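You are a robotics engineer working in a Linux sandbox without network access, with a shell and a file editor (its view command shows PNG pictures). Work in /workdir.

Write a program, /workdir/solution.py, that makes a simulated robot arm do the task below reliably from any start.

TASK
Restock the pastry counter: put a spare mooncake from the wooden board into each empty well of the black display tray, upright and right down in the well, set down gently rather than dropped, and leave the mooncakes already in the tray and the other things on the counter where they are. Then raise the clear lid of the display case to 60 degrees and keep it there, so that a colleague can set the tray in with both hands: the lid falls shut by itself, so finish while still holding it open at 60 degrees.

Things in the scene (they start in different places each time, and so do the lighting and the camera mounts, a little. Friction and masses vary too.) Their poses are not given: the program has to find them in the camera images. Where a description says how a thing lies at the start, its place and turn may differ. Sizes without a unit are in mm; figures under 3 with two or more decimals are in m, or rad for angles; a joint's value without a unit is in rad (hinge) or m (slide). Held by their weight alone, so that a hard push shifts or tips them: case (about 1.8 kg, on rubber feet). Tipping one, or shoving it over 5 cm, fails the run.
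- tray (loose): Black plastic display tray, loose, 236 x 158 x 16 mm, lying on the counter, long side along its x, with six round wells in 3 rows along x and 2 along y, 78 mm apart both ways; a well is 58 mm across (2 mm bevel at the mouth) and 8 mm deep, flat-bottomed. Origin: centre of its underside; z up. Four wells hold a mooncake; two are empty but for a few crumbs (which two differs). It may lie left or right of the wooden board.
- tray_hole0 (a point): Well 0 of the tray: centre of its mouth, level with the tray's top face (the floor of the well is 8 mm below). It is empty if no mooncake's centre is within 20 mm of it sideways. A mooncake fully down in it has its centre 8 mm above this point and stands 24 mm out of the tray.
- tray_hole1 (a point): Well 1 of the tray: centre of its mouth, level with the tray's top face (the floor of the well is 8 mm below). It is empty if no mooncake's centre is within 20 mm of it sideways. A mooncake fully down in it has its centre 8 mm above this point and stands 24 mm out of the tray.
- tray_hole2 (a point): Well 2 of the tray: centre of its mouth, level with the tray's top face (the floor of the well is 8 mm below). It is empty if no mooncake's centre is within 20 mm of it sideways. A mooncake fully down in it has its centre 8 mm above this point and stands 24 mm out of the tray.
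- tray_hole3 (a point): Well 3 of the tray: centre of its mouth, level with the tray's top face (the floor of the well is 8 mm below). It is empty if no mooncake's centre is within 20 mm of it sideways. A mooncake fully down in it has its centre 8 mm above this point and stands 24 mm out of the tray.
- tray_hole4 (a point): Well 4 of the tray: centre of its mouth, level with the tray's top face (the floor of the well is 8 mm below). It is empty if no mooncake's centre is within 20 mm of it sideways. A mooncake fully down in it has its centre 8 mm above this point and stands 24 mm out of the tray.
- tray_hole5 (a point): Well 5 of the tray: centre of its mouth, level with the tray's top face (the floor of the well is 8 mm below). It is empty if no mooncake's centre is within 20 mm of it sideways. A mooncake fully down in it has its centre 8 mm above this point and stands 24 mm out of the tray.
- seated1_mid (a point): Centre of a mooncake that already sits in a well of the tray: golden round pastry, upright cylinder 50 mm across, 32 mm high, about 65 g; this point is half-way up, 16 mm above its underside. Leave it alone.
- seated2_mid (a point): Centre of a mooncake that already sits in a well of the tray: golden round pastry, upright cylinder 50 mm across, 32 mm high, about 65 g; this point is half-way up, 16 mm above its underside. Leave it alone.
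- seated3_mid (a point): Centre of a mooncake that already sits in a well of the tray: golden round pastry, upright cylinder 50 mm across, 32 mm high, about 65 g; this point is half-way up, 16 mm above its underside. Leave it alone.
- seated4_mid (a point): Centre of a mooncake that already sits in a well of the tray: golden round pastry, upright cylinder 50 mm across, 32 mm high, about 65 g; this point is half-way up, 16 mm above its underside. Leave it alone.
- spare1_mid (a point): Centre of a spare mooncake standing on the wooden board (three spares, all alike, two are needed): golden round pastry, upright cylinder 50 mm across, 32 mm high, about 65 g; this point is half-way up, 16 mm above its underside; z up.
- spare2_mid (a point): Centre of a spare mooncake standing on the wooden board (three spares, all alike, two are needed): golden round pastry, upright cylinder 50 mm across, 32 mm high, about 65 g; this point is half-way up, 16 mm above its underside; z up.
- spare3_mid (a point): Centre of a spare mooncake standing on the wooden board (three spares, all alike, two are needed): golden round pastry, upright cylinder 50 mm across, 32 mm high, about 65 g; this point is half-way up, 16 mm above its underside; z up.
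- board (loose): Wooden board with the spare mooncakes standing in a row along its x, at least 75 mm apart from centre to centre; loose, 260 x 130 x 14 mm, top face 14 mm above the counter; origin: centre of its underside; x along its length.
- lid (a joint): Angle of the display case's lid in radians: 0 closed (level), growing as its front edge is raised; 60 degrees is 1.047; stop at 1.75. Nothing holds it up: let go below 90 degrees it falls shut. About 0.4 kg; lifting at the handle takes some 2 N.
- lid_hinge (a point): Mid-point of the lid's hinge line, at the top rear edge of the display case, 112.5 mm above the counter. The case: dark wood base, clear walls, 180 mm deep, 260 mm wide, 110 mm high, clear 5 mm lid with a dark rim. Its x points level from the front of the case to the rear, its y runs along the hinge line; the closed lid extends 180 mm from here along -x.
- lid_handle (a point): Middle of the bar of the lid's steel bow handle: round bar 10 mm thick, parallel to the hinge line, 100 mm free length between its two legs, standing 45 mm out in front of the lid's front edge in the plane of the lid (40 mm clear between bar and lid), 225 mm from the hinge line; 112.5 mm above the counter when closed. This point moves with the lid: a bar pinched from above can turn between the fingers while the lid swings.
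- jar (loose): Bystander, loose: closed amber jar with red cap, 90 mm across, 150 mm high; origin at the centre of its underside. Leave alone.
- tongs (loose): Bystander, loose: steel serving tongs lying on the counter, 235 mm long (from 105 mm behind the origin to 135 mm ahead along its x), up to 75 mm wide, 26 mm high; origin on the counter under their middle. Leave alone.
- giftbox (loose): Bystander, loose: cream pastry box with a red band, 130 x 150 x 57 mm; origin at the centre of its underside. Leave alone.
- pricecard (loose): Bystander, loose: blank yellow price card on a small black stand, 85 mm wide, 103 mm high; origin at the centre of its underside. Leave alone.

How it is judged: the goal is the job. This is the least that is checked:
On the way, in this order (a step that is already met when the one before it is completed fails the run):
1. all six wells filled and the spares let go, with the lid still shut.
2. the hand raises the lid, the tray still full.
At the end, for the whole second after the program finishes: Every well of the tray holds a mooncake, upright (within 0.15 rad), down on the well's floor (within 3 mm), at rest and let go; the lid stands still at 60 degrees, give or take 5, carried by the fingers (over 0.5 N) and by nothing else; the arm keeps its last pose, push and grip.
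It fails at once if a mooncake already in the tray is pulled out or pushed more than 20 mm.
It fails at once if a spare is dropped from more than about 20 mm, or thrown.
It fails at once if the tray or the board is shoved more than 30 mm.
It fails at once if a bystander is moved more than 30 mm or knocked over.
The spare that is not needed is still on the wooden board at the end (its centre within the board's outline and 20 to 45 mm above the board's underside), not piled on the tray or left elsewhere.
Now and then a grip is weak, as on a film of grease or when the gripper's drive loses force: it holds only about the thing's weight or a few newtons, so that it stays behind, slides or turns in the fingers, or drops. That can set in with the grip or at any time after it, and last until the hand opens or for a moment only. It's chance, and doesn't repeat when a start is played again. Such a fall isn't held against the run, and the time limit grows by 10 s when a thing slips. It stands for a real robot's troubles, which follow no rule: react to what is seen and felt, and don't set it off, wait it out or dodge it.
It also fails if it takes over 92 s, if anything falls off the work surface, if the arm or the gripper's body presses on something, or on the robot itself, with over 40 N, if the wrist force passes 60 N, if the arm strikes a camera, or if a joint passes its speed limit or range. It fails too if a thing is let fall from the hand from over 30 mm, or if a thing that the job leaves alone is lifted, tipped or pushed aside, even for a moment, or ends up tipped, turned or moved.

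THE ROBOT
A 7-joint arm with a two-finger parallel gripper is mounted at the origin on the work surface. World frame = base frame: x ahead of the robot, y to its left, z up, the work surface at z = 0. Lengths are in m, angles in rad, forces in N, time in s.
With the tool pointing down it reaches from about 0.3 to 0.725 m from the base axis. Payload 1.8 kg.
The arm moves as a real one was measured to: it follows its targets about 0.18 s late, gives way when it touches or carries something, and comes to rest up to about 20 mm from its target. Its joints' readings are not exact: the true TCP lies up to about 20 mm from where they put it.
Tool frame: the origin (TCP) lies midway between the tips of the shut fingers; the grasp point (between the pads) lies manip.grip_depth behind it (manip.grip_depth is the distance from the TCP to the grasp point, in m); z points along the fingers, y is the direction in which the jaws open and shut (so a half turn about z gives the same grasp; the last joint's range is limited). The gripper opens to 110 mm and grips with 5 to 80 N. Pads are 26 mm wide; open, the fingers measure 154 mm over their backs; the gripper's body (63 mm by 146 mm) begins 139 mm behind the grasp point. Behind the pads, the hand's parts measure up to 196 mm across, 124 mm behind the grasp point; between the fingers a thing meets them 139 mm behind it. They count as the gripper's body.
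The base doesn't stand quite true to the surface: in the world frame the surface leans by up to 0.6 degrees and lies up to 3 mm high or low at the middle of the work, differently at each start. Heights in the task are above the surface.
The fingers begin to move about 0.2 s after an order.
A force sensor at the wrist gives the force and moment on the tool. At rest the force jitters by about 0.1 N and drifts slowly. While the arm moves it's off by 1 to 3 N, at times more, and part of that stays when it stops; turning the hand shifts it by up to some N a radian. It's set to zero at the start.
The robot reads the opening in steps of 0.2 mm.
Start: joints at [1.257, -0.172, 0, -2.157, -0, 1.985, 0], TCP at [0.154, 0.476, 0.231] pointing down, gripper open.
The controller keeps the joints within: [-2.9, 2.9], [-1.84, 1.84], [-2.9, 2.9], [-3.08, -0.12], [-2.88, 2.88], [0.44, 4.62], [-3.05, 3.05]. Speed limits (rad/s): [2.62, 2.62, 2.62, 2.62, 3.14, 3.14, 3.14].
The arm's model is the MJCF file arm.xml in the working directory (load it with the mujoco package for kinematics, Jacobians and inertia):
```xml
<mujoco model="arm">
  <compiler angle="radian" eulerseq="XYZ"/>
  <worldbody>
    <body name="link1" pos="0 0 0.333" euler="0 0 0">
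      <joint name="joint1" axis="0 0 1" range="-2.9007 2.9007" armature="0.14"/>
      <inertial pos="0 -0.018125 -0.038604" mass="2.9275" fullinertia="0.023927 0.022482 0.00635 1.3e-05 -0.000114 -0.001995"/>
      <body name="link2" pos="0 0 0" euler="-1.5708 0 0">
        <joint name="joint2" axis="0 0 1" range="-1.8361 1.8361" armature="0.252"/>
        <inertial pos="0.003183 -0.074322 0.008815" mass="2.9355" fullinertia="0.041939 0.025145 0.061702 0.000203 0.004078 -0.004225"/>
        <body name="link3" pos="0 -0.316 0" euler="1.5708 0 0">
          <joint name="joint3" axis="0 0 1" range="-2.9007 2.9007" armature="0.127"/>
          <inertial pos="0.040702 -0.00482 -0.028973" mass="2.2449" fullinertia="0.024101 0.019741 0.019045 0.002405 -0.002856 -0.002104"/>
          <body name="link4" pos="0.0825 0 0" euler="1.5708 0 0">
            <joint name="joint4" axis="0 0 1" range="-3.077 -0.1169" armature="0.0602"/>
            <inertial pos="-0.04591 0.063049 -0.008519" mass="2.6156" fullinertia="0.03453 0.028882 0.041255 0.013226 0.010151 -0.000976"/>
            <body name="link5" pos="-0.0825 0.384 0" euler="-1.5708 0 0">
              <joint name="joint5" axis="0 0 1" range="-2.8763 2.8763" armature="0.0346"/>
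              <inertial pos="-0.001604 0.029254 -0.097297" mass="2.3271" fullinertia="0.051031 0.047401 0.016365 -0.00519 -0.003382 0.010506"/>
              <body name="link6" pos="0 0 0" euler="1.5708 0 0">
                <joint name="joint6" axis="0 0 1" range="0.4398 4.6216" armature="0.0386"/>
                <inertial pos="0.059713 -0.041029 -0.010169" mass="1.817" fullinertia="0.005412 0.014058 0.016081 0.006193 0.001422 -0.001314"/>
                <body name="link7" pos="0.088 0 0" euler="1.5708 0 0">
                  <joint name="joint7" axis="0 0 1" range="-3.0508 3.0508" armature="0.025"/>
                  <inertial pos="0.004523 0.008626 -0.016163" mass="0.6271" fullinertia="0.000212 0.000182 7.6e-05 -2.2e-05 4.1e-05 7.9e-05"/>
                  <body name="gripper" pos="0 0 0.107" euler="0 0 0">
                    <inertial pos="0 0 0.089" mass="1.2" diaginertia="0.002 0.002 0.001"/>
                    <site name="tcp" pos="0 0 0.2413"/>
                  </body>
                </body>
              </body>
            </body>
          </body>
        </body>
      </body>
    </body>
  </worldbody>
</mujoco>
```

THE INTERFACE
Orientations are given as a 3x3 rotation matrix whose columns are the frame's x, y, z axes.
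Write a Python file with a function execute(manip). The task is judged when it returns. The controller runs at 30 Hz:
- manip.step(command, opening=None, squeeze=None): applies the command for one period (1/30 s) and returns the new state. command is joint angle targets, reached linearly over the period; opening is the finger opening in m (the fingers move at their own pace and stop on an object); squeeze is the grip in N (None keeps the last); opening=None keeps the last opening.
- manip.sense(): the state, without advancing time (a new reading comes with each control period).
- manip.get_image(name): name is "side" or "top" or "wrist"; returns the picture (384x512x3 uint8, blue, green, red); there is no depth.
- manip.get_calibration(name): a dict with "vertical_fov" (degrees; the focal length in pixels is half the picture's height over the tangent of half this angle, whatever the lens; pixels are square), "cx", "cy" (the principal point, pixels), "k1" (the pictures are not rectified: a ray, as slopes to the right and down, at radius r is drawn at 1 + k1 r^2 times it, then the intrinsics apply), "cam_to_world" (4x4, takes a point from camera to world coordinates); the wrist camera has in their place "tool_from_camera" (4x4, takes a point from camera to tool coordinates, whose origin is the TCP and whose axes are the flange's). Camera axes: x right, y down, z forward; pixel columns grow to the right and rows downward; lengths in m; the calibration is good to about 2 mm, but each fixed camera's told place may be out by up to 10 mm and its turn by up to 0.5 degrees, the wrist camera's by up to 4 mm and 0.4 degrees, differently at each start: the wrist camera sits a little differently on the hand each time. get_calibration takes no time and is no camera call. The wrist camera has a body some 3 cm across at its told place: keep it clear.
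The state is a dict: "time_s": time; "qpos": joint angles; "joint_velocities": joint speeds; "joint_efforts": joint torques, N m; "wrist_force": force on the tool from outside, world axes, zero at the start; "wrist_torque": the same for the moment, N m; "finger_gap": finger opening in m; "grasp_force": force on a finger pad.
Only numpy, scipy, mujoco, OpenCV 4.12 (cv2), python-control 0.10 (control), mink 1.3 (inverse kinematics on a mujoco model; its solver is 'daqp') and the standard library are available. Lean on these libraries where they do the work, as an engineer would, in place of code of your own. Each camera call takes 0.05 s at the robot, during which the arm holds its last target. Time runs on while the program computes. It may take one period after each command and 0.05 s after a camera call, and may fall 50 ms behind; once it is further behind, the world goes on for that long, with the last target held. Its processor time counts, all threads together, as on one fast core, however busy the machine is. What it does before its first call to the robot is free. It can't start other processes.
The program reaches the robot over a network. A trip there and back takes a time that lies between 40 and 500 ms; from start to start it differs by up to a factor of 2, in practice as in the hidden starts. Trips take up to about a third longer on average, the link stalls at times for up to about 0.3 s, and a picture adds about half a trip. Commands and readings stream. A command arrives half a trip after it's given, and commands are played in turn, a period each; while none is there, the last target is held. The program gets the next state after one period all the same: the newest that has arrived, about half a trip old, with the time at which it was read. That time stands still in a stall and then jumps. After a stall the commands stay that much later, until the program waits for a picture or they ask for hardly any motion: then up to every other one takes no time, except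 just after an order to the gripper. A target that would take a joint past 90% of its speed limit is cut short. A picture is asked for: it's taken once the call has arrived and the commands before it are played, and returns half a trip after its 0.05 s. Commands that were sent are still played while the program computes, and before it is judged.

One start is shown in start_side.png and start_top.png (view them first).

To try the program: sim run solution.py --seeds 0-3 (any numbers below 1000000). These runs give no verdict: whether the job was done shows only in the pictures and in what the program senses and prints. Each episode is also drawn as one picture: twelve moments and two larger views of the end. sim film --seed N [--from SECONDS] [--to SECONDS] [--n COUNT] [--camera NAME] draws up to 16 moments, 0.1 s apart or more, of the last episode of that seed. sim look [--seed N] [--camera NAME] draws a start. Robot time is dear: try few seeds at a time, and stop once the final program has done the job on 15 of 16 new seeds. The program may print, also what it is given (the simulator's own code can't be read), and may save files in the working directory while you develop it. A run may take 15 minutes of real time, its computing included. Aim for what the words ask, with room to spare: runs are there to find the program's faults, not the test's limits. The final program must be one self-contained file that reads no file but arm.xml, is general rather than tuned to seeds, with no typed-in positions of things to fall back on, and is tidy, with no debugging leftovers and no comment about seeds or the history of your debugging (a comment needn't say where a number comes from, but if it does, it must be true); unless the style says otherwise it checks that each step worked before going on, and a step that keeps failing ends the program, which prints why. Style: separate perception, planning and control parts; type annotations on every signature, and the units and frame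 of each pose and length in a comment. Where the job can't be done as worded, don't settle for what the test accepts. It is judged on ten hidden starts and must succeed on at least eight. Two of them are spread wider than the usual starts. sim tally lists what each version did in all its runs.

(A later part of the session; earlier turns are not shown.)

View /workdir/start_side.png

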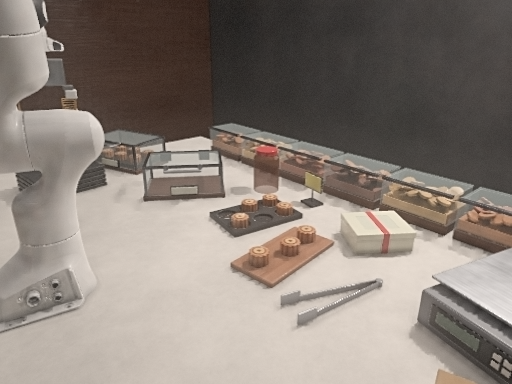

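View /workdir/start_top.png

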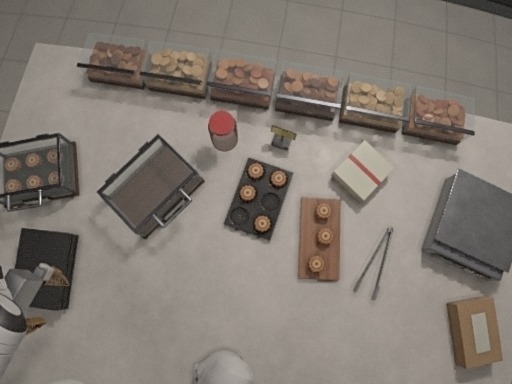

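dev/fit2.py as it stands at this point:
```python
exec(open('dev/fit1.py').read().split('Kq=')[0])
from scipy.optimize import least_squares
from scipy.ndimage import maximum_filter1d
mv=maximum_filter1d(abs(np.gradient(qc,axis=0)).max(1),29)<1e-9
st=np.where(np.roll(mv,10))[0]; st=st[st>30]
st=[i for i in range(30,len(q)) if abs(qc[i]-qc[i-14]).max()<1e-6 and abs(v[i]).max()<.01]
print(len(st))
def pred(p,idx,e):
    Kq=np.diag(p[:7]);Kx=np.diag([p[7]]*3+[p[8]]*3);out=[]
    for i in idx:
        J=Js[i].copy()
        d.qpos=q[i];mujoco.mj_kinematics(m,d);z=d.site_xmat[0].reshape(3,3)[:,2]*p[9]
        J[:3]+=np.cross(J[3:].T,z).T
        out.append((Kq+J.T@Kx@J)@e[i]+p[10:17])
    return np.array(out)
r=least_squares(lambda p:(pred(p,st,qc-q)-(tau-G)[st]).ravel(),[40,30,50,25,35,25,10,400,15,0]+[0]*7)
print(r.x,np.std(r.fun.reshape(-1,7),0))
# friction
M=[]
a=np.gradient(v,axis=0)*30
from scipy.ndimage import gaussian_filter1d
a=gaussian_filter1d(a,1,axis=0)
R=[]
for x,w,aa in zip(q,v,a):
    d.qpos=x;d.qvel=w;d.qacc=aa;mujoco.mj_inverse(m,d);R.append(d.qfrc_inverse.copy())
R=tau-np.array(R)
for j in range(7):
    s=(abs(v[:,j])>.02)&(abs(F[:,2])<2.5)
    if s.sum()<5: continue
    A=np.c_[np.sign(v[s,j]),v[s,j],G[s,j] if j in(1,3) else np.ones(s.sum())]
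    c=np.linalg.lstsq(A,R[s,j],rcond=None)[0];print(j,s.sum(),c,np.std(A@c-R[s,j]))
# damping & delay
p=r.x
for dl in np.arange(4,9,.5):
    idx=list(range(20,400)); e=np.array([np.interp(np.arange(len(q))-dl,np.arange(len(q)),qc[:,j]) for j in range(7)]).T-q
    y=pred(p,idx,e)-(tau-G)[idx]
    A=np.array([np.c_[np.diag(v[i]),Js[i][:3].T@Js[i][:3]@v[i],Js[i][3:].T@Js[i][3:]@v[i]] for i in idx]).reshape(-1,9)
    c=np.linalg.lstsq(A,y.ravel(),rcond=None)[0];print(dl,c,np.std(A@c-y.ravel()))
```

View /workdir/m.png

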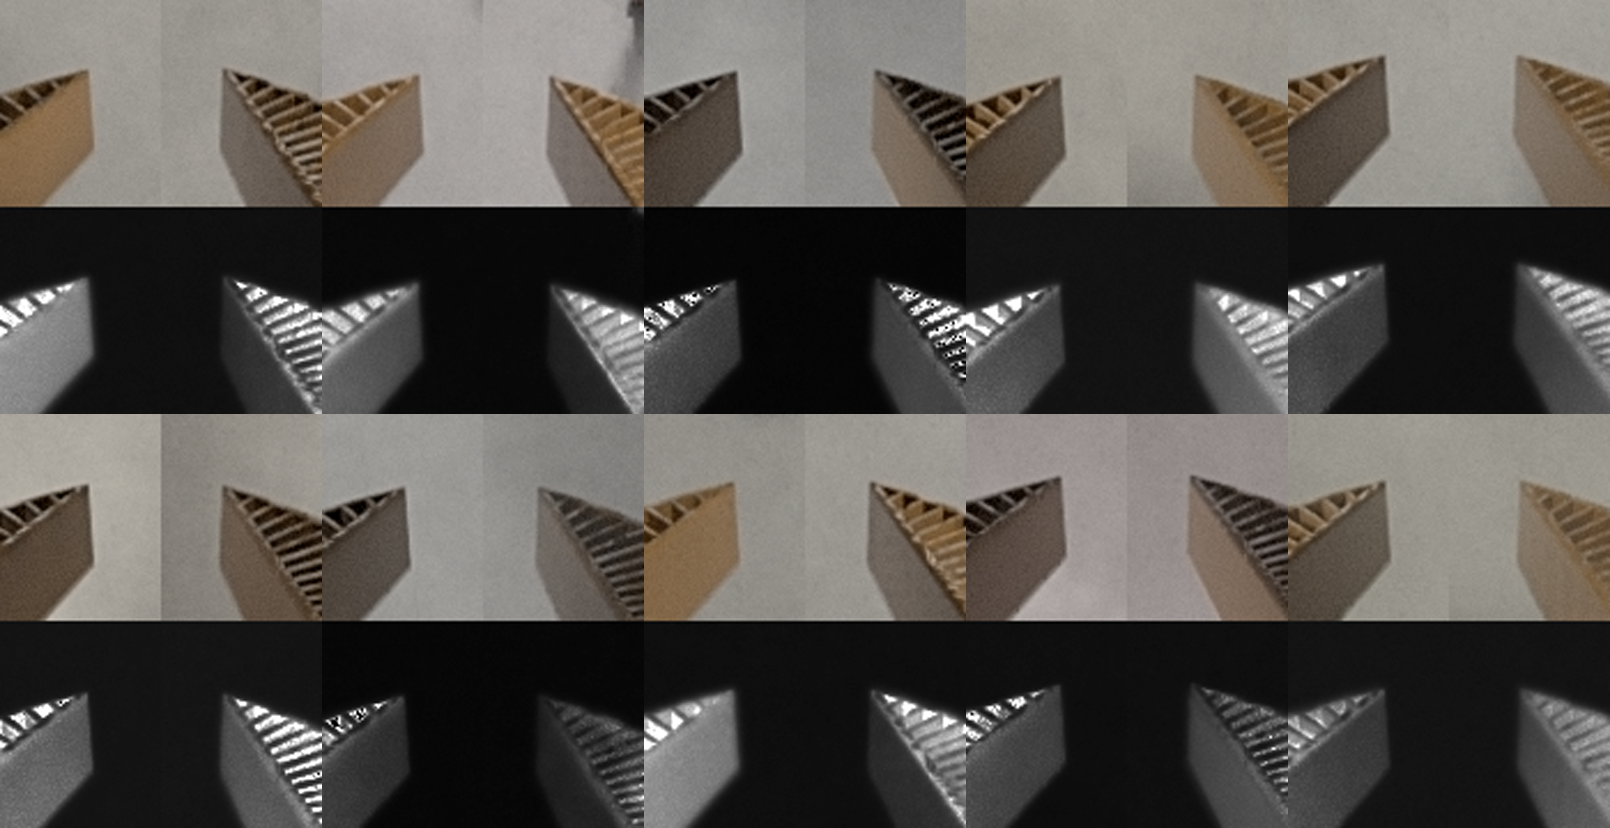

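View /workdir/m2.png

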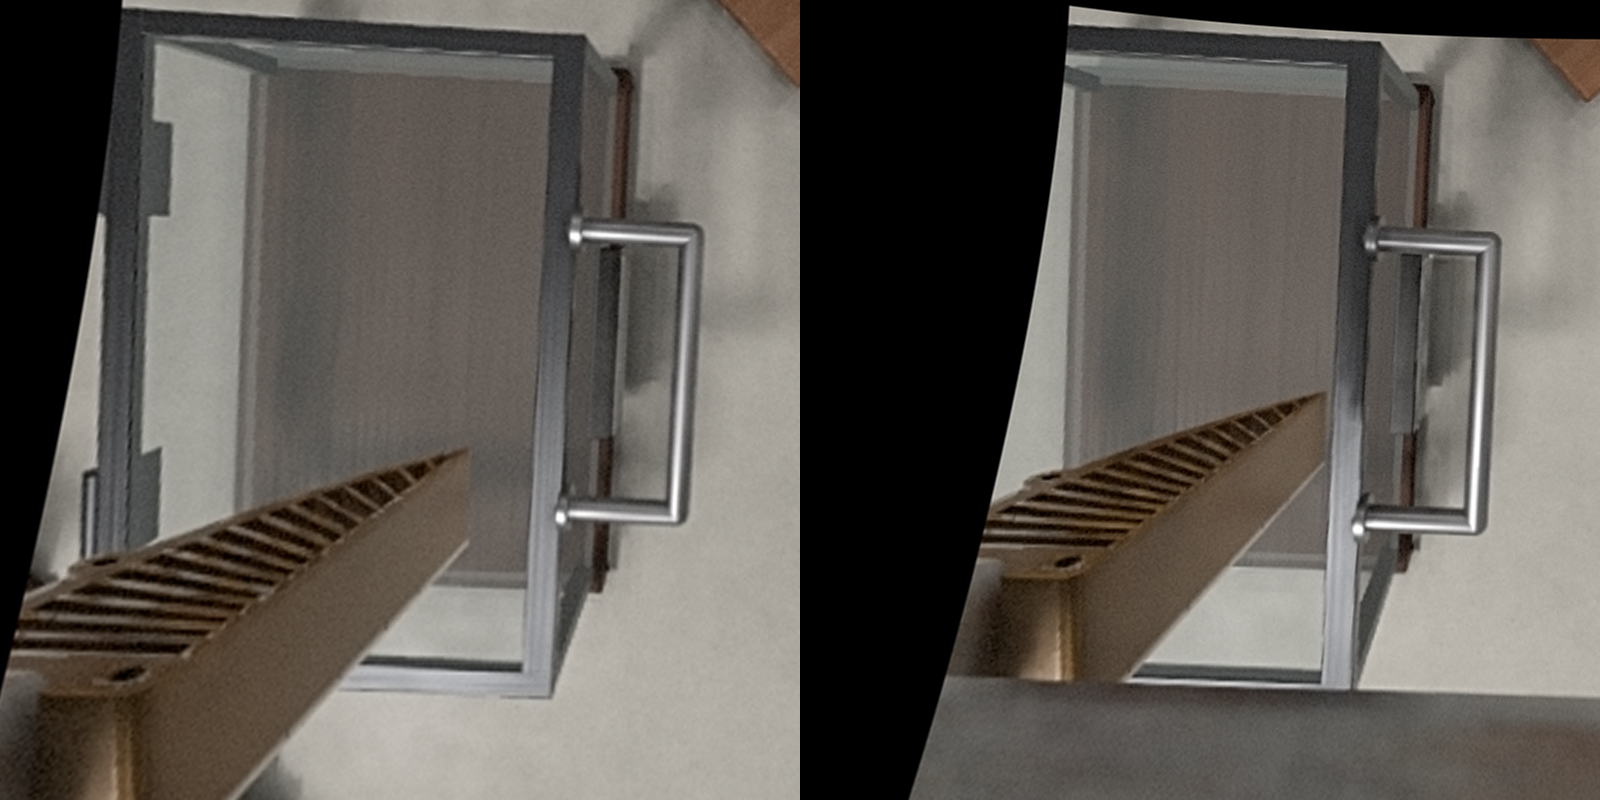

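```bash
cd /workdir; cat > dev/fit3.py <<'E'
exec(open('dev/fit1.py').read().split('Kq=')[0])
from scipy.ndimage import gaussian_filter1d
keep=np.r_[True,np.diff(t)>0]; q,v,t,tau,G,Js,F=[x[keep] for x in (q,v,t,tau,G,Js,F)]
a=np.gradient(v,t,axis=0)
R=[]
for x,w,aa in zip(q,v,a):
    d.qpos=x;d.qvel=w;d.qacc=aa;mujoco.mj_forward(m,d);d.qacc=aa;r=np.zeros(7);mujoco.mj_rne(m,d,1,r);R.append(r+m.dof_armature*aa)
R=tau-np.array(R)
fig,ax=plt.subplots(7,3,figsize=(16,16))
for j in range(7):
    s=(abs(v[:,j])>.01)&(abs(F[:,2])<2.5)
    ax[j,0].plot(v[s,j],R[s,j],'.');ax[j,1].plot(G[s,j],R[s,j],'.');ax[j,2].plot(a[s,j],R[s,j],'.')
    if s.sum()<5: continue
    for nm,A in (('G',np.c_[np.sign(v[s,j]),v[s,j],a[s,j],G[s,j],np.ones(s.sum())]),('Jz',np.c_[np.sign(v[s,j]),v[s,j],a[s,j],Js[s,2,j],np.ones(s.sum())])):
        c=np.linalg.lstsq(A,R[s,j],rcond=None)[0];print(j,nm,s.sum(),c,np.std(A@c-R[s,j]))
plt.tight_layout();plt.savefig('m.png',dpi=80)
E
python dev/fit3.py
```

View /workdir/m.png

```text
0 G 210 [ 0.7332  0.3318 -0.0145  0.     -0.1682] 0.14944952006116358
0 Jz 210 [ 0.7332  0.3318 -0.0145  0.     -0.1682] 0.14944952006116358
1 G 391 [ 0.9855  0.2812 -0.0328  0.0365 -0.8086] 0.2113738140863419
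1 Jz 391 [ 0.9564  0.4241 -0.0034  3.4699 -0.1524] 0.1846099723629586
2 G 24 [ 0.6703  0.0318 -0.1234 -0.2177 -0.1513] 0.07242207710199496
2 Jz 24 [   0.5548    7.4232    0.0804 -149.6031   -0.1423] 0.056793902140565504
3 G 301 [ 0.9595  0.1461  0.0765  0.073  -0.9544] 0.08371130997720765
3 Jz 301 [ 0.9582  0.1408  0.0768  3.6968 -0.861 ] 0.08450386515586984
5 G 286 [ 0.768  -0.0351 -0.      0.098  -0.2976] 0.01631054620094273
5 Jz 286 [ 0.7793 -0.0516 -0.0023 10.6327 -0.9653] 0.01488600091318023
6 G 262 [ 0.4455  0.0453  0.0197 13.2936 -0.0013] 0.0233560241792319
6 Jz 262 [0.4522 0.041  0.0177 0.     0.0056] 0.02423221672311637
```

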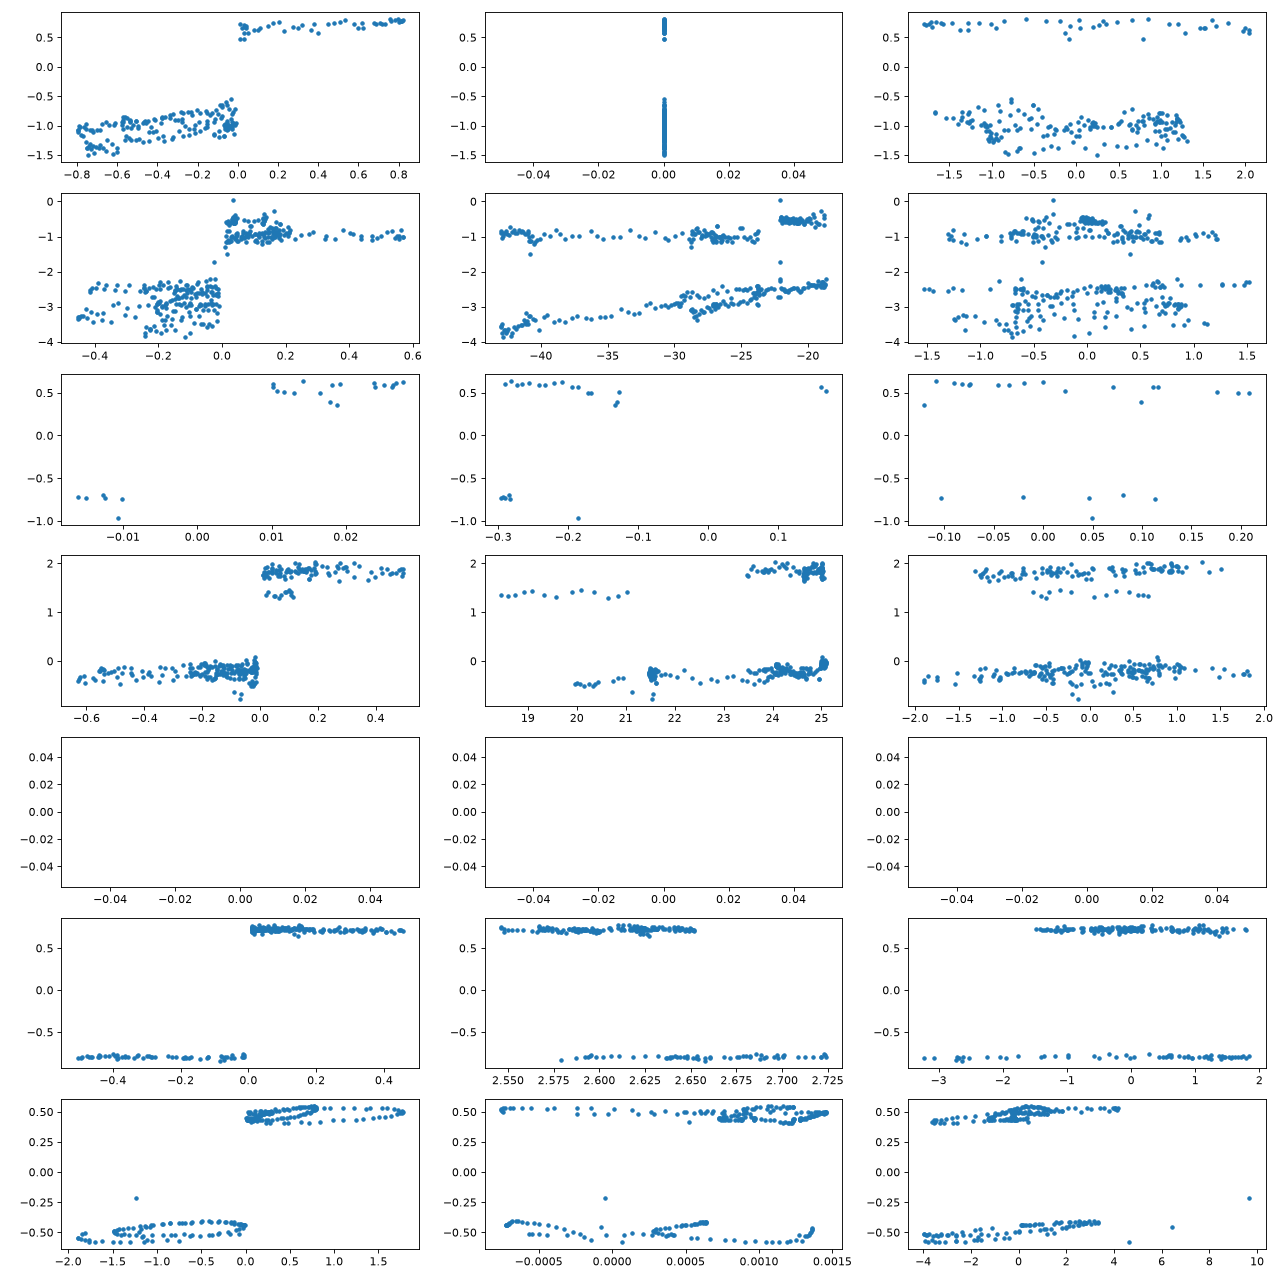

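```bash
cd /workdir; cat > dev/a_head.py <<'E'
"""Restock the mooncake tray, then raise the display case's lid and hold it at 60 degrees.

Parts, in order: geometry, perception, planning, control, the job.

Units are m, rad, N and s throughout. Frames:
  world  the robot's base frame, z up. Whatever the wrist camera measures is put into it through
         the joint readings, so it shares their error and can be driven to directly from nearby.
  tool   origin at the TCP, z along the fingers, y along the jaws' travel.
  tray   origin at the centre of its underside, x along its length, z up.
  lid    origin at the middle of the shut lid's handle bar, x level toward the hinge, z up.
A "placement" is (x, y, z, yaw): an object's origin and its turn about z, world frame. For the hand
it is the TCP and the heading of the tool's x axis, with the fingers pointing straight down.
"""
from __future__ import annotations

import itertools
from dataclasses import dataclass, field
from typing import Any, Callable, Iterator, Sequence

import cv2
import mink
import mujoco
import numpy as np
from scipy.ndimage import gaussian_filter1d, map_coordinates
from scipy.optimize import least_squares
from scipy.spatial.transform import Rotation

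Array = np.ndarray

# ======================================================================================
# Geometry (m, rad)
# ======================================================================================
CAKE_RADIUS, CAKE_HEIGHT = 0.025, 0.032
CAKE_RINGS = (0.005, 0.014, 0.017)      # radii on its top: dark dot, pale disc, dark ring
TRAY_HALF, TRAY_HEIGHT = (0.118, 0.079), 0.016
WELL_FLOOR = 0.008                      # height of a well's floor, tray frame
WELLS = np.array([[x, y, WELL_FLOOR] for x in (-0.078, 0.0, 0.078) for y in (-0.039, 0.039)])
BOARD_HALF, BOARD_HEIGHT = (0.130, 0.065), 0.014
HINGE_HEIGHT, HANDLE_RADIUS = 0.1125, 0.225
LID_FRONT, LID_HALF_WIDTH, LID_RIM = 0.045, 0.130, 0.012    # lid frame
BAR_RADIUS, LEG_OFFSET = 0.005, 0.055                       # lid frame
LID_GOAL = np.radians(60.0)
PAD_HALF_WIDTH, FINGER_THICKNESS = 0.013, 0.022             # tool frame, along x and y
TIP_HALF_WIDTH = 0.012                                      # tool frame, along x
UP = np.array([0.0, 0.0, 1.0])


class StepFailed(Exception):
    """A step did not work; the message says why."""


def wrap(angle: float | Array, period: float = 2 * np.pi) -> float | Array:
    """The angle (rad) brought to within half a period of zero."""
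    return (angle + period / 2) % period - period / 2


def turn(yaw: float) -> Array:
    """Rotation matrix about z by yaw (rad)."""
    c, s = np.cos(yaw), np.sin(yaw)
    return np.array([[c, -s, 0.0], [s, c, 0.0], [0.0, 0.0, 1.0]])


def to_world(placement: Array, points: Array) -> Array:
    """Points (m) from the frame of a placement to the world frame."""
    return points @ turn(placement[3]).T + placement[:3]


def to_local(placement: Array, points: Array) -> Array:
    """Points (m) from the world frame to the frame of a placement."""
    return (points - placement[:3]) @ turn(placement[3])


def transform(pose: Array, points: Array) -> Array:
    """Points (m) taken through a 4x4 pose."""
    return points @ pose[:3, :3].T + pose[:3, 3]


def level_distance(a: Array, b: Array) -> float:
    """Distance (m) between two world points, heights ignored."""
    return float(np.hypot(a[0] - b[0], a[1] - b[1]))


E
cat > dev/b_perc.py <<'E'
# ======================================================================================
# Perception
# ======================================================================================
REACH = (0.24, 0.78)        # m from the base axis: where the job's things are looked for
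WORK_CENTRE, WORK_HALF = np.array([0.45, 0.0]), (0.42, 0.72)    # m, world: area surveyed


@dataclass
class View:
    """A picture and the camera that took it."""
    image: Array                    # BGR
    calibration: dict[str, Any]
    pose: Array                     # 4x4, camera to world, m
    hidden: Array | None = None     # nonzero at pixels covered by the hand

    def __post_init__(self) -> None:
        self.focal = self.image.shape[0] / 2 / np.tan(np.radians(self.calibration["vertical_fov"]) / 2)
        self.centre = np.array([self.calibration["cx"], self.calibration["cy"]])
        blue, green, red = cv2.split(self.image.astype(np.float32) + 8.0)
        self.brightness = np.log(green)
        self.warmth = (red - blue) / (red + blue)   # high on pastry and wood, near 0 on grey

    def project(self, points: Array) -> Array:
        """Pixels (column, row) of world points (m)."""
        local = (points - self.pose[:3, 3]) @ self.pose[:3, :3]
        slopes = local[..., :2] / np.maximum(local[..., 2:], 1e-3)
        squared = np.minimum(np.sum(slopes ** 2, axis=-1, keepdims=True), 1.5)
        return self.centre + self.focal * slopes * (1 + self.calibration["k1"] * squared)

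    def sees(self, pixels: Array) -> Array:
        """Which pixels lie in the picture and are not covered."""
        height, width = self.image.shape[:2]
        seen = np.all((pixels > 2) & (pixels < (width - 3, height - 3)), axis=-1)
        return seen if self.hidden is None else seen & (sample(self.hidden, pixels, order=0) == 0)

    def hide(self, corners: Array) -> None:
        """Mark the outline of a convex body (corners in m, world) as covered."""
        if self.hidden is None:
            self.hidden = np.zeros(self.image.shape[:2], np.uint8)
        cv2.fillConvexPoly(self.hidden, cv2.convexHull(self.project(corners).round().astype(np.int32)), 1)


def sample(channel: Array, pixels: Array, order: int = 1) -> Array:
    """Values of a one-channel picture at pixels (column, row)."""
    return map_coordinates(channel, [pixels[..., 1], pixels[..., 0]], order=order, mode="nearest")


class PlanView:
    """A view redrawn to scale on a level plane: columns along world x, rows along world y."""

    def __init__(self, view: View, centre: Array, half: Sequence[float], height: float, pitch: float) -> None:
        """centre, half size, the plane's height and the pixel pitch are in m, world frame."""
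        self.corner, self.height, self.pitch = np.asarray(centre[:2]) - half, height, pitch
        columns, rows = np.meshgrid(*(np.arange(int(2 * h / pitch) + 1) for h in half))
        self.points = self.point(columns, rows)
        self.pixels = view.project(self.points).astype(np.float32)

    def point(self, column: float | Array, row: float | Array) -> Array:
        """World point (m) of a place in the plan."""
        x, y = self.corner[0] + column * self.pitch, self.corner[1] + row * self.pitch
        return np.stack([x, y, np.full_like(x, self.height)], axis=-1)

    def draw(self, channel: Array) -> Array:
        """One of the view's pictures, redrawn in plan."""
        return cv2.remap(channel, self.pixels, None, cv2.INTER_LINEAR, borderMode=cv2.BORDER_REPLICATE)


# ---- Fitting outlines ----------------------------------------------------------------
Outline = tuple[Array, Array, Array]    # points (m, world), unit normals, brightness step sign (0: any)


@dataclass
class Fit:
    values: Array       # the model's parameters
    support: float      # share of the visible outline found within a pixel of the model
    visible: float      # share of the outline that is in sight


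def straight_edge(start: Sequence[float], end: Sequence[float], normal: Sequence[float],
                  sign: int, count: int) -> Outline:
    """Evenly spaced samples of a straight edge (m, in the caller's frame)."""
    return np.linspace(start, end, count), np.tile(np.array(normal, float), (count, 1)), np.full(count, sign)


def join(edges: Sequence[Outline]) -> Outline:
    """Several outlines as one."""
    points, normals, signs = (np.concatenate(part) for part in zip(*edges))
    return points, normals, signs


def fit_outline(view: View, model: Callable[[Array], Outline], guess: Array, spread: Sequence[float],
                searches: Sequence[float], min_step: float = 0.03, channel: Array | None = None) -> Fit:
    """Adjust a model's parameters until its outline lies on the picture's edges.

    spread is the prior standard deviation of each parameter, searches the distance (pixels) searched
    to either side of the outline in each round, min_step the weakest slope (per pixel) that counts.
    """
    channel = view.brightness if channel is None else channel
    guess, spread = np.asarray(guess, float), np.asarray(spread, float)
    values, support, visible = guess, 0.0, 0.0
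    for reach in searches:
        points, normals, signs = model(values)
        pixels = view.project(points)
        across = view.project(points + 1e-4 * normals) - pixels
        across /= np.linalg.norm(across, axis=1, keepdims=True)
        offsets = np.arange(-reach - 2, reach + 2.01, 0.5)
        probes = pixels[:, None] + offsets[:, None] * across[:, None]
        slope = 2 * gaussian_filter1d(sample(channel, probes), 1.2, axis=1, order=1)
        slope = np.where(signs[:, None] == 0, np.abs(slope), slope * signs[:, None])
        inner = slope[:, 1:-1]
        peaks = (inner >= slope[:, :-2]) & (inner > slope[:, 2:]) & (inner > min_step)
        merit = peaks * np.sqrt(np.abs(inner)) * np.exp(-(offsets[1:-1] / reach) ** 2)
        best, rows = merit.argmax(axis=1) + 1, np.arange(len(points))
        before, at, after = (slope[rows, best + k] for k in (-1, 0, 1))
        shift = offsets[best] + 0.25 * (before - after) / np.minimum(before - 2 * at + after, -1e-9)
        seen = view.sees(probes[:, [0, len(offsets) // 2, -1]]).all(axis=1)
        found = seen & (merit.max(axis=1) > 0)
        if found.sum() < 12:
            return Fit(values, 0.0, float(seen.mean()))
        targets, directions = (pixels + shift[:, None] * across)[found], across[found]

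        def misfit(scaled: Array) -> Array:
            drawn = view.project(model(guess + scaled * spread)[0][found])
            return np.concatenate([np.sum((drawn - targets) * directions, axis=1), 0.5 * scaled])

        result = least_squares(misfit, (values - guess) / spread, loss="cauchy",
                               f_scale=max(0.4, reach / 5), max_nfev=10, xtol=1e-3, ftol=1e-4)
        values = guess + result.x * spread
        support = float(np.sum(np.abs(result.fun[:-len(guess)]) < 1.0) / seen.sum())
        visible = float(seen.mean())
    return Fit(values, support, visible)


# ---- The hand in the wrist camera ----------------------------------------------------
def hand_bodies(gap: float) -> list[Array]:
    """Corners (m, tool frame) of convex shapes that enclose the fingers and the palm as the camera sees them."""
    sections = ((0.002, 0.003), (-0.050, 0.026), (-0.125, 0.042))    # z, thickness
    fingers = [np.array([[x, side * (gap / 2 + y), z] for z, thickness in sections
                         for x in (-0.016, 0.016) for y in (-0.002, thickness)]) for side in (-1, 1)]
    palm = np.array([[x, y, -0.125] for x in (-0.03, 0.002) for y in np.linspace(-0.09, 0.12, 8)])
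    return fingers + [palm]


def locate_wrist_camera(image: Array, calibration: dict[str, Any], gap: float) -> Array:
    """Camera-to-tool pose (4x4, m), its told place corrected so that the open fingertips line up."""
    told = np.array(calibration["tool_from_camera"], float)
    view = View(image, calibration, told)
    edges = []
    for side in (-1, 1):
        y = side * gap / 2
        corner, back = np.array([TIP_HALF_WIDTH, y, 0.0]), np.array([0.0, side * TIP_TAPER, -1.0])
        edges.append(straight_edge((-0.009, y, 0.0), (0.009, y, 0.0), (0, -side, 0), 1, 16))
        edges.append(straight_edge(corner + 0.004 * back, corner + 0.025 * back, (1, 0, 0), 1, 16))
    points, normals, signs = join(edges)
    fit = fit_outline(view, lambda shift: (points - shift, normals, signs), np.zeros(3), [0.003] * 3,
                      (10, 4, 2), 0.015, view.brightness - view.warmth)
    pose = told.copy()
    if fit.support > 0.7 and np.abs(fit.values).max() < 0.008:
        pose[:3, 3] += fit.values
    return pose


# ---- Mooncakes -----------------------------------------------------------------------
def find_cakes(view: View, centre: Array, half: Sequence[float], height: float, pitch: float) -> list[Array]:
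    """Centres (m, world) of the cake tops near a given height in an area, by their ring pattern."""
    plan = PlanView(view, centre, half, height, pitch)
    size = int(0.021 / pitch)
    fine = (np.arange(4 * (2 * size + 1)) - 4 * size - 1.5) * pitch / 4
    pattern = np.array([-0.55, 0.0, -0.55, -0.25], np.float32)[np.digitize(np.hypot(*np.meshgrid(fine, fine)), CAKE_RINGS)]
    pattern = cv2.GaussianBlur(cv2.resize(pattern, None, fx=0.25, fy=0.25, interpolation=cv2.INTER_AREA), (0, 0), 0.0015 / pitch)
    match = cv2.matchTemplate(plan.draw(view.brightness), pattern, cv2.TM_CCOEFF_NORMED)
    match[cv2.blur(plan.draw(view.warmth), (size, size))[size:-size, size:-size] < 0.13] = 0
    rows, columns = np.nonzero((match > 0.5) & (match == cv2.dilate(match, np.ones((3 * size, 3 * size), np.uint8))))
    order = np.argsort(-match[rows, columns])
    return [plan.point(float(columns[i] + size), float(rows[i] + size)) for i in order]


@dataclass
class Cake:
    top: Array      # m, world: centre of its top face
    axis: Array     # unit vector out of the top face, world

    @property
    def bottom(self) -> Array:
        """Centre of its underside (m, world)."""
        return self.top - CAKE_HEIGHT * self.axis

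    @property
    def tilt(self) -> float:
        """Lean from upright (rad)."""
        return float(np.arccos(self.axis[2]))


def measure_cake(view: View, guess: Array, tilt_spread: float = 0.005) -> Cake | None:
    """The cake whose top is seen near guess (m, world); the size of its rings gives its distance."""
    angles = np.linspace(0, 2 * np.pi, 48, endpoint=False)
    spokes = np.tile(np.c_[np.cos(angles), np.sin(angles), np.zeros_like(angles)], (3, 1))
    radii, signs = np.repeat(CAKE_RINGS, len(angles))[:, None], np.repeat([1, -1, 1], len(angles))

    def model(values: Array) -> Outline:
        normals = Rotation.from_rotvec([values[3], values[4], 0.0]).apply(spokes)
        return values[:3] + radii * normals, normals, signs

    fit = fit_outline(view, model, np.r_[guess, 0.0, 0.0], [0.02, 0.02, 0.05, tilt_spread, tilt_spread], (4, 2, 1.5))
    if fit.support < 0.75 or fit.visible < 0.6:
        return None
    return Cake(fit.values[:3], Rotation.from_rotvec([*fit.values[3:], 0.0]).apply(UP))


def measure_cake_near(view: View, guess: Array, radius: float, tilt_spread: float = 0.005) -> Cake | None:
    """The cake nearest to guess (m, world; its top) if one is seen within radius (m) of it."""
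    seen = find_cakes(view, guess, (radius + 0.022,) * 2, guess[2], 0.001)
    for top in sorted(seen, key=lambda point: level_distance(point, guess)):
        cake = measure_cake(view, top, tilt_spread)
        if cake is not None:
            return cake
    return None


# ---- Tray and board ------------------------------------------------------------------
def well_tops(tray: Array) -> Array:
    """Where the top of a seated cake is for each well (m, world), given the tray's placement."""
    return to_world(tray, WELLS + CAKE_HEIGHT * UP)


def find_tray(view: View, cakes: Sequence[Array], height: float = 0.0) -> Array | None:
    """Placement of the tray: the dark rectangle whose wells explain the most cake tops (m, world)."""
    between = np.array([[x, y, TRAY_HEIGHT] for x in (-0.110, -0.039, 0.039, 0.110) for y in (-0.071, 0.0, 0.071)])
    around = np.array([[x, y, 0.0] for x in (-0.135, 0.135) for y in (-0.04, 0.04)]
                      + [[x, y, 0.0] for x in (-0.08, 0.0, 0.08) for y in (-0.096, 0.096)])
    tops = np.array(cakes).reshape(-1, 3)[:, :2]
    best, best_score = None, 2.9
    for (p, q), (a, b) in itertools.product(itertools.combinations(tops, 2), itertools.permutations(WELLS[:, :2], 2)):
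        if abs(np.linalg.norm(q - p) - np.linalg.norm(b - a)) > 0.010 or tuple(a + b) < (0, 0):
            continue
        yaw = np.arctan2(*(q - p)[::-1]) - np.arctan2(*(b - a)[::-1])
        tray = np.r_[(p + q) / 2 - turn(yaw)[:2, :2] @ (a + b) / 2, height, yaw]
        misses = np.linalg.norm(well_tops(tray)[:, None, :2] - tops, axis=2).min(axis=1)
        inside, outside = (view.project(to_world(tray, points)) for points in (between, around))
        contrast = sample(view.brightness, outside).mean() - sample(view.brightness, inside).mean()
        score = np.sum(np.clip(1 - (misses / 0.015) ** 2, 0, 1)) + 2 * contrast
        if contrast > 0.3 and np.median(sample(view.warmth, inside)) < 0.15 and score > best_score:
            best, best_score = tray, score
    return best


def measure_tray(view: View, guess: Array, searches: Sequence[float], height_spread: float) -> Array | None:
    """The tray's placement, from its dark outline against the counter; height_spread (m) trusts guess's height."""
    eye = to_local(guess, view.pose[:3, 3])
    edges = []
    for axis, side in itertools.product((0, 1), (-1, 1)):
        normal, along = side * np.eye(3)[axis], np.eye(3)[1 - axis] * (TRAY_HALF[1 - axis] - 0.008)
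        wall_in_sight = eye @ normal > TRAY_HALF[axis]
        middle = normal * TRAY_HALF[axis] + (0.0 if wall_in_sight else TRAY_HEIGHT) * UP
        edges.append(straight_edge(middle - along, middle + along, normal, 1, 36))
    points, normals, signs = join(edges)

    def model(values: Array) -> Outline:
        return to_world(values, points), normals @ turn(values[3]).T, signs

    fit = fit_outline(view, model, guess, [0.01, 0.01, height_spread, 0.05], searches, 0.06)
    return fit.values if fit.support > 0.55 and fit.visible > 0.3 else None


def find_board(view: View, cakes: Sequence[Array]) -> Array | None:
    """Placement of the board: the warm-coloured rectangle of its size under one of the cake tops (m, world)."""
    plan = PlanView(view, WORK_CENTRE, WORK_HALF, BOARD_HEIGHT, 0.003)
    warmth = cv2.GaussianBlur(plan.draw(view.warmth), (0, 0), 1.0)
    mask = cv2.morphologyEx((warmth > np.median(warmth) + 0.10).astype(np.uint8), cv2.MORPH_OPEN, np.ones((5, 5), np.uint8))
    for contour in cv2.findContours(mask, cv2.RETR_EXTERNAL, cv2.CHAIN_APPROX_SIMPLE)[0]:
        (column, row), size, degrees = cv2.minAreaRect(contour)
        board = np.r_[plan.point(column, row)[:2], 0.0, np.radians(degrees + (90 if size[0] < size[1] else 0))]
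        right_size = np.all(np.abs(np.sort(size)[::-1] * plan.pitch / 2 - BOARD_HALF) < 0.02)
        if right_size and any(lies_on(board, BOARD_HALF, top) for top in cakes):
            return board
    return None


def lies_on(placement: Array, half: Sequence[float], point: Array, margin: float = 0.0) -> bool:
    """Whether a world point (m) is over a rectangle of this half size (m), grown by margin (m)."""
    return bool(np.all(np.abs(to_local(placement, point)[:2]) < np.add(half, margin)))


# ---- The display case ----------------------------------------------------------------
def lid_edges() -> list[tuple[int, float, float, float]]:
    """The shut lid's edges from above: (axis they cross, place on it, from, to), m, lid frame."""
    edges = []
    for inset in (0.0, LID_RIM):
        front, rear, half = LID_FRONT + inset, HANDLE_RADIUS - inset, LID_HALF_WIDTH - inset
        edges += [(0, front, -half, half), (0, rear, -half, half), (1, -half, front, rear), (1, half, front, rear)]
    for side in (-BAR_RADIUS, BAR_RADIUS):
        edges += [(0, side, -0.048, 0.048)] + [(1, leg + side, 0.007, 0.038) for leg in (-LEG_OFFSET, LEG_OFFSET)]
    return edges


def search_lid(view: View, centre: Array, half: float, heights: Sequence[float], yaws: Sequence[float],
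               pitch: float, allowed: Callable[[Array, float], Array]) -> Array:
    """The lid placement, of those allowed, whose edges best match the picture's in a square (m, world)."""
    best, best_score = np.zeros(4), -np.inf
    for height in heights:
        plan = PlanView(view, centre, (half, half), height, pitch)
        picture = plan.draw(view.brightness)
        size, middle = picture.shape[0], (picture.shape[0] - 1) / 2
        margin = int(HANDLE_RADIUS / pitch) + 2
        for yaw in yaws:
            warp = cv2.getRotationMatrix2D((middle, middle), np.degrees(yaw), 1.0)
            turned = cv2.warpAffine(picture, warp, (size, size), borderMode=cv2.BORDER_REPLICATE)
            slopes = [np.abs(cv2.Sobel(turned, cv2.CV_32F, 1 - axis, axis, scale=1 / 8)) for axis in (0, 1)]
            strengths = [np.pad(np.clip(slopes[axis] - slopes[1 - axis], 0.0, 0.08), margin) for axis in (0, 1)]
            sums = [np.cumsum(strengths[0], axis=0), np.cumsum(strengths[1], axis=1).T]
            score = np.zeros((size, size), np.float32)
            for axis, *lengths in lid_edges():
                at, first, last = (margin + round(length / pitch) for length in lengths)
                along = sums[axis][last:last + size, at:at + size] - sums[axis][first:first + size, at:at + size]
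                score += along.T if axis else along
            rows, columns = np.nonzero(score > max(best_score, 0.7 * score.max()))
            points = plan.point(*(cv2.invertAffineTransform(warp) @ [columns, rows, np.ones_like(rows)]))
            scores = np.where(allowed(points, yaw), score[rows, columns], -np.inf)
            if len(scores) and scores.max() > best_score:
                best, best_score = np.r_[points[scores.argmax()], yaw], scores.max()
    return best


def measure_lid(view: View, guess: Array, searches: Sequence[float], height_spread: float) -> Fit:
    """The shut lid's placement, from the edges of its rim and handle; height_spread (m) trusts guess's height."""
    edges = []
    for axis, at, first, last in lid_edges():
        on_handle = (at if axis == 0 else last) < LID_FRONT
        ends = np.zeros((2, 3))
        ends[:, axis], ends[:, 1 - axis], ends[:, 2] = at, (first, last), 0.0 if on_handle else 0.003
        edges.append(straight_edge(*ends, np.eye(3)[axis], 0, int((last - first) / (0.003 if on_handle else 0.008))))
    points, normals, signs = join(edges)

    def model(values: Array) -> Outline:
        return to_world(values, points), normals @ turn(values[3]).T, signs

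    return fit_outline(view, model, guess, [0.01, 0.01, height_spread, 0.05], searches, 0.02)


def find_lid(view: View, cakes: Sequence[Array]) -> Array | None:
    """Placement of the lid of the empty case that stands within reach, handle toward the robot's side."""
    def allowed(points: Array, yaw: float) -> Array:
        heading = turn(yaw)[:, 0]
        middles = (points + 0.135 * heading)[:, :2]
        distance = np.linalg.norm(middles, axis=1)
        empty = np.all(np.linalg.norm(middles[:, None] - np.array(cakes)[:, :2], axis=2) > 0.11, axis=1)
        return empty & (distance > REACH[0] + 0.1) & (distance < REACH[1]) & (middles @ heading[:2] > 0)

    rough = search_lid(view, WORK_CENTRE, WORK_HALF[1], [HINGE_HEIGHT], np.radians(np.arange(-150, 151, 4)), 0.005, allowed)
    fit = measure_lid(view, find_lid_near(view, rough, [HINGE_HEIGHT], 0.003), (2, 1.5), 0.001)
    return fit.values if fit.support > 0.4 else None


def find_lid_near(view: View, guess: Array, heights: Sequence[float], pitch: float) -> Array:
    """Rough lid placement within a few centimetres and degrees of guess, its bar at one of the heights (m)."""
    return search_lid(view, to_world(guess, np.array([0.11, 0.0, 0.0])), 0.21, heights,
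                      guess[3] + np.radians([-4, -2, 0, 2, 4]), pitch,
                      lambda points, yaw: np.linalg.norm(points[:, :2] - guess[:2], axis=1) < 0.05)


# ---- Bystanders ----------------------------------------------------------------------
@dataclass
class Obstacle:
    """An upright box with rounded edges, standing on the counter."""
    placement: Array            # world
    half: Sequence[float]       # m, half size of its core along its own x and y
    radius: float               # m, added all round the core
    height: float               # m above the counter

    def clearance(self, points: Array) -> Array:
        """Level distance (m) from world points (m) to its side; negative within the rounding."""
        outside = np.maximum(np.abs(to_local(self.placement, points)[..., :2]) - self.half, 0.0)
        return np.linalg.norm(outside, axis=-1) - self.radius


def find_bystanders(view: View) -> list[Obstacle]:
    """The jar (by its red cap), the gift box (red band) and the price card (yellow face), as far as seen."""
    blue, green, red = cv2.split(cv2.GaussianBlur(view.image.astype(np.float32) + 8.0, (0, 0), 0.7))
    redness = np.log(red / green) - np.log(green / blue)
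    yellowness = np.log(green / blue) - 2 * np.abs(np.log(red / green))

    def patches(channel: Array, threshold: float, height: float) -> Iterator[tuple[Array, float, float]]:
        """Placement, length and width (m) of each patch over the threshold, taken to lie at this height (m)."""
        plan = PlanView(view, WORK_CENTRE, WORK_HALF, height, 0.003)
        mask = (plan.draw(channel - np.median(channel)) > threshold).astype(np.uint8)
        for contour in cv2.findContours(mask, cv2.RETR_EXTERNAL, cv2.CHAIN_APPROX_SIMPLE)[0]:
            (column, row), size, degrees = cv2.minAreaRect(contour)
            yaw = np.radians(degrees + (90 if size[0] < size[1] else 0))
            yield np.r_[plan.point(column, row)[:2], 0.0, yaw], max(size) * plan.pitch, min(size) * plan.pitch

    jars = [Obstacle(at, (0.0, 0.0), 0.045, 0.150) for at, length, width in patches(redness, 0.22, 0.150)
            if 0.06 < width and length < 0.11]
    boxes = [Obstacle(at, (0.075, 0.075), 0.0, 0.057) for at, length, width in patches(redness, 0.22, 0.057)
             if 0.10 < length < 0.19 and width < 0.035]
    cards = [Obstacle(at, (0.02, 0.0), 0.03, 0.103) for at, length, width in patches(yellowness, 0.22, 0.075)
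             if 0.04 < length < 0.12 and width < 0.05]
    return jars + boxes + cards


TIP_TAPER=0.4
E
cat > dev/t2.py <<'E'
import sys,types,time,pickle,glob
exec(open('dev/a_head.py').read()+open('dev/b_perc.py').read())
np.set_printoptions(precision=4,suppress=True,linewidth=160)
ims=[]
def dots(im,v,P,c,f=1):
    for p in v.project(np.array(P).reshape(-1,3)): cv2.circle(im,tuple(((p+.5)*f).astype(int).tolist()),1,c,-1)
def lidpts(l):
    P=[]
    for axis,at,a,b in lid_edges():
        for s in np.arange(a,b,.012): p=np.zeros(3);p[axis]=at;p[1-axis]=s;P.append(p)
    return to_world(l,np.array(P))
def rect(pl,h,z): return to_world(pl,np.array([[x*h[0],y*h[1],z] for x in np.linspace(-1,1,9) for y in np.linspace(-1,1,9) if max(abs(x),abs(y))==1]))
if __name__=='__main__':
  for f in sorted(glob.glob('data/p0*')):
    d=pickle.load(open(f,'rb')); c,i=d['top']; v=View(i,c,c['cam_to_world']); t=[time.process_time()]
    cakes=find_cakes(v,WORK_CENTRE,WORK_HALF,.043,.002);t.append(time.process_time())
    tray=find_tray(v,cakes); tray2=measure_tray(v,tray,(3,1.5),.001);t.append(time.process_time())
    board=find_board(v,cakes);t.append(time.process_time()); lid=find_lid(v,cakes);t.append(time.process_time()); ob=find_bystanders(v);t.append(time.process_time())
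    c,w=d['wrist']; P=locate_wrist_camera(w,c,.110442)
    print(f,len(cakes),tray2 is not None,board is not None,lid,[o.height for o in ob],np.diff(t).round(2),(P-c['tool_from_camera'])[:3,3]*1e3)
    im=i.copy()
    for p in cakes: cv2.circle(im,tuple(v.project(p).round().astype(int).tolist()),4,(0,255,0))
    dots(im,v,rect(tray2,TRAY_HALF,.016),(255,255,0))
    if board is not None: dots(im,v,rect(board,BOARD_HALF,.014),(255,0,0))
    if lid is not None: dots(im,v,lidpts(lid),(0,255,255))
    for o in ob: dots(im,v,rect(o.placement,np.add(o.half,o.radius),o.height),(255,0,255))
    ims.append(im[40:330])
  ims+=[ims[0]*0]*(-len(ims)%3)
  cv2.imwrite('m.png',np.vstack([np.hstack(ims[i:i+3]) for i in range(0,len(ims),3)]))
E
python dev/t2.py
```

View /workdir/m.png

```text
Traceback (most recent call last):
  File "/workdir/dev/t2.py", line 17, in <module>
    tray=find_tray(v,cakes); tray2=measure_tray(v,tray,(3,1.5),.001);t.append(time.process_time())
                                   ~~~~~~~~~~~~^^^^^^^^^^^^^^^^^^^^^
  File "<string>", line 331, in measure_tray
  File "<string>", line 70, in to_local
TypeError: 'NoneType' object is not subscriptable
```

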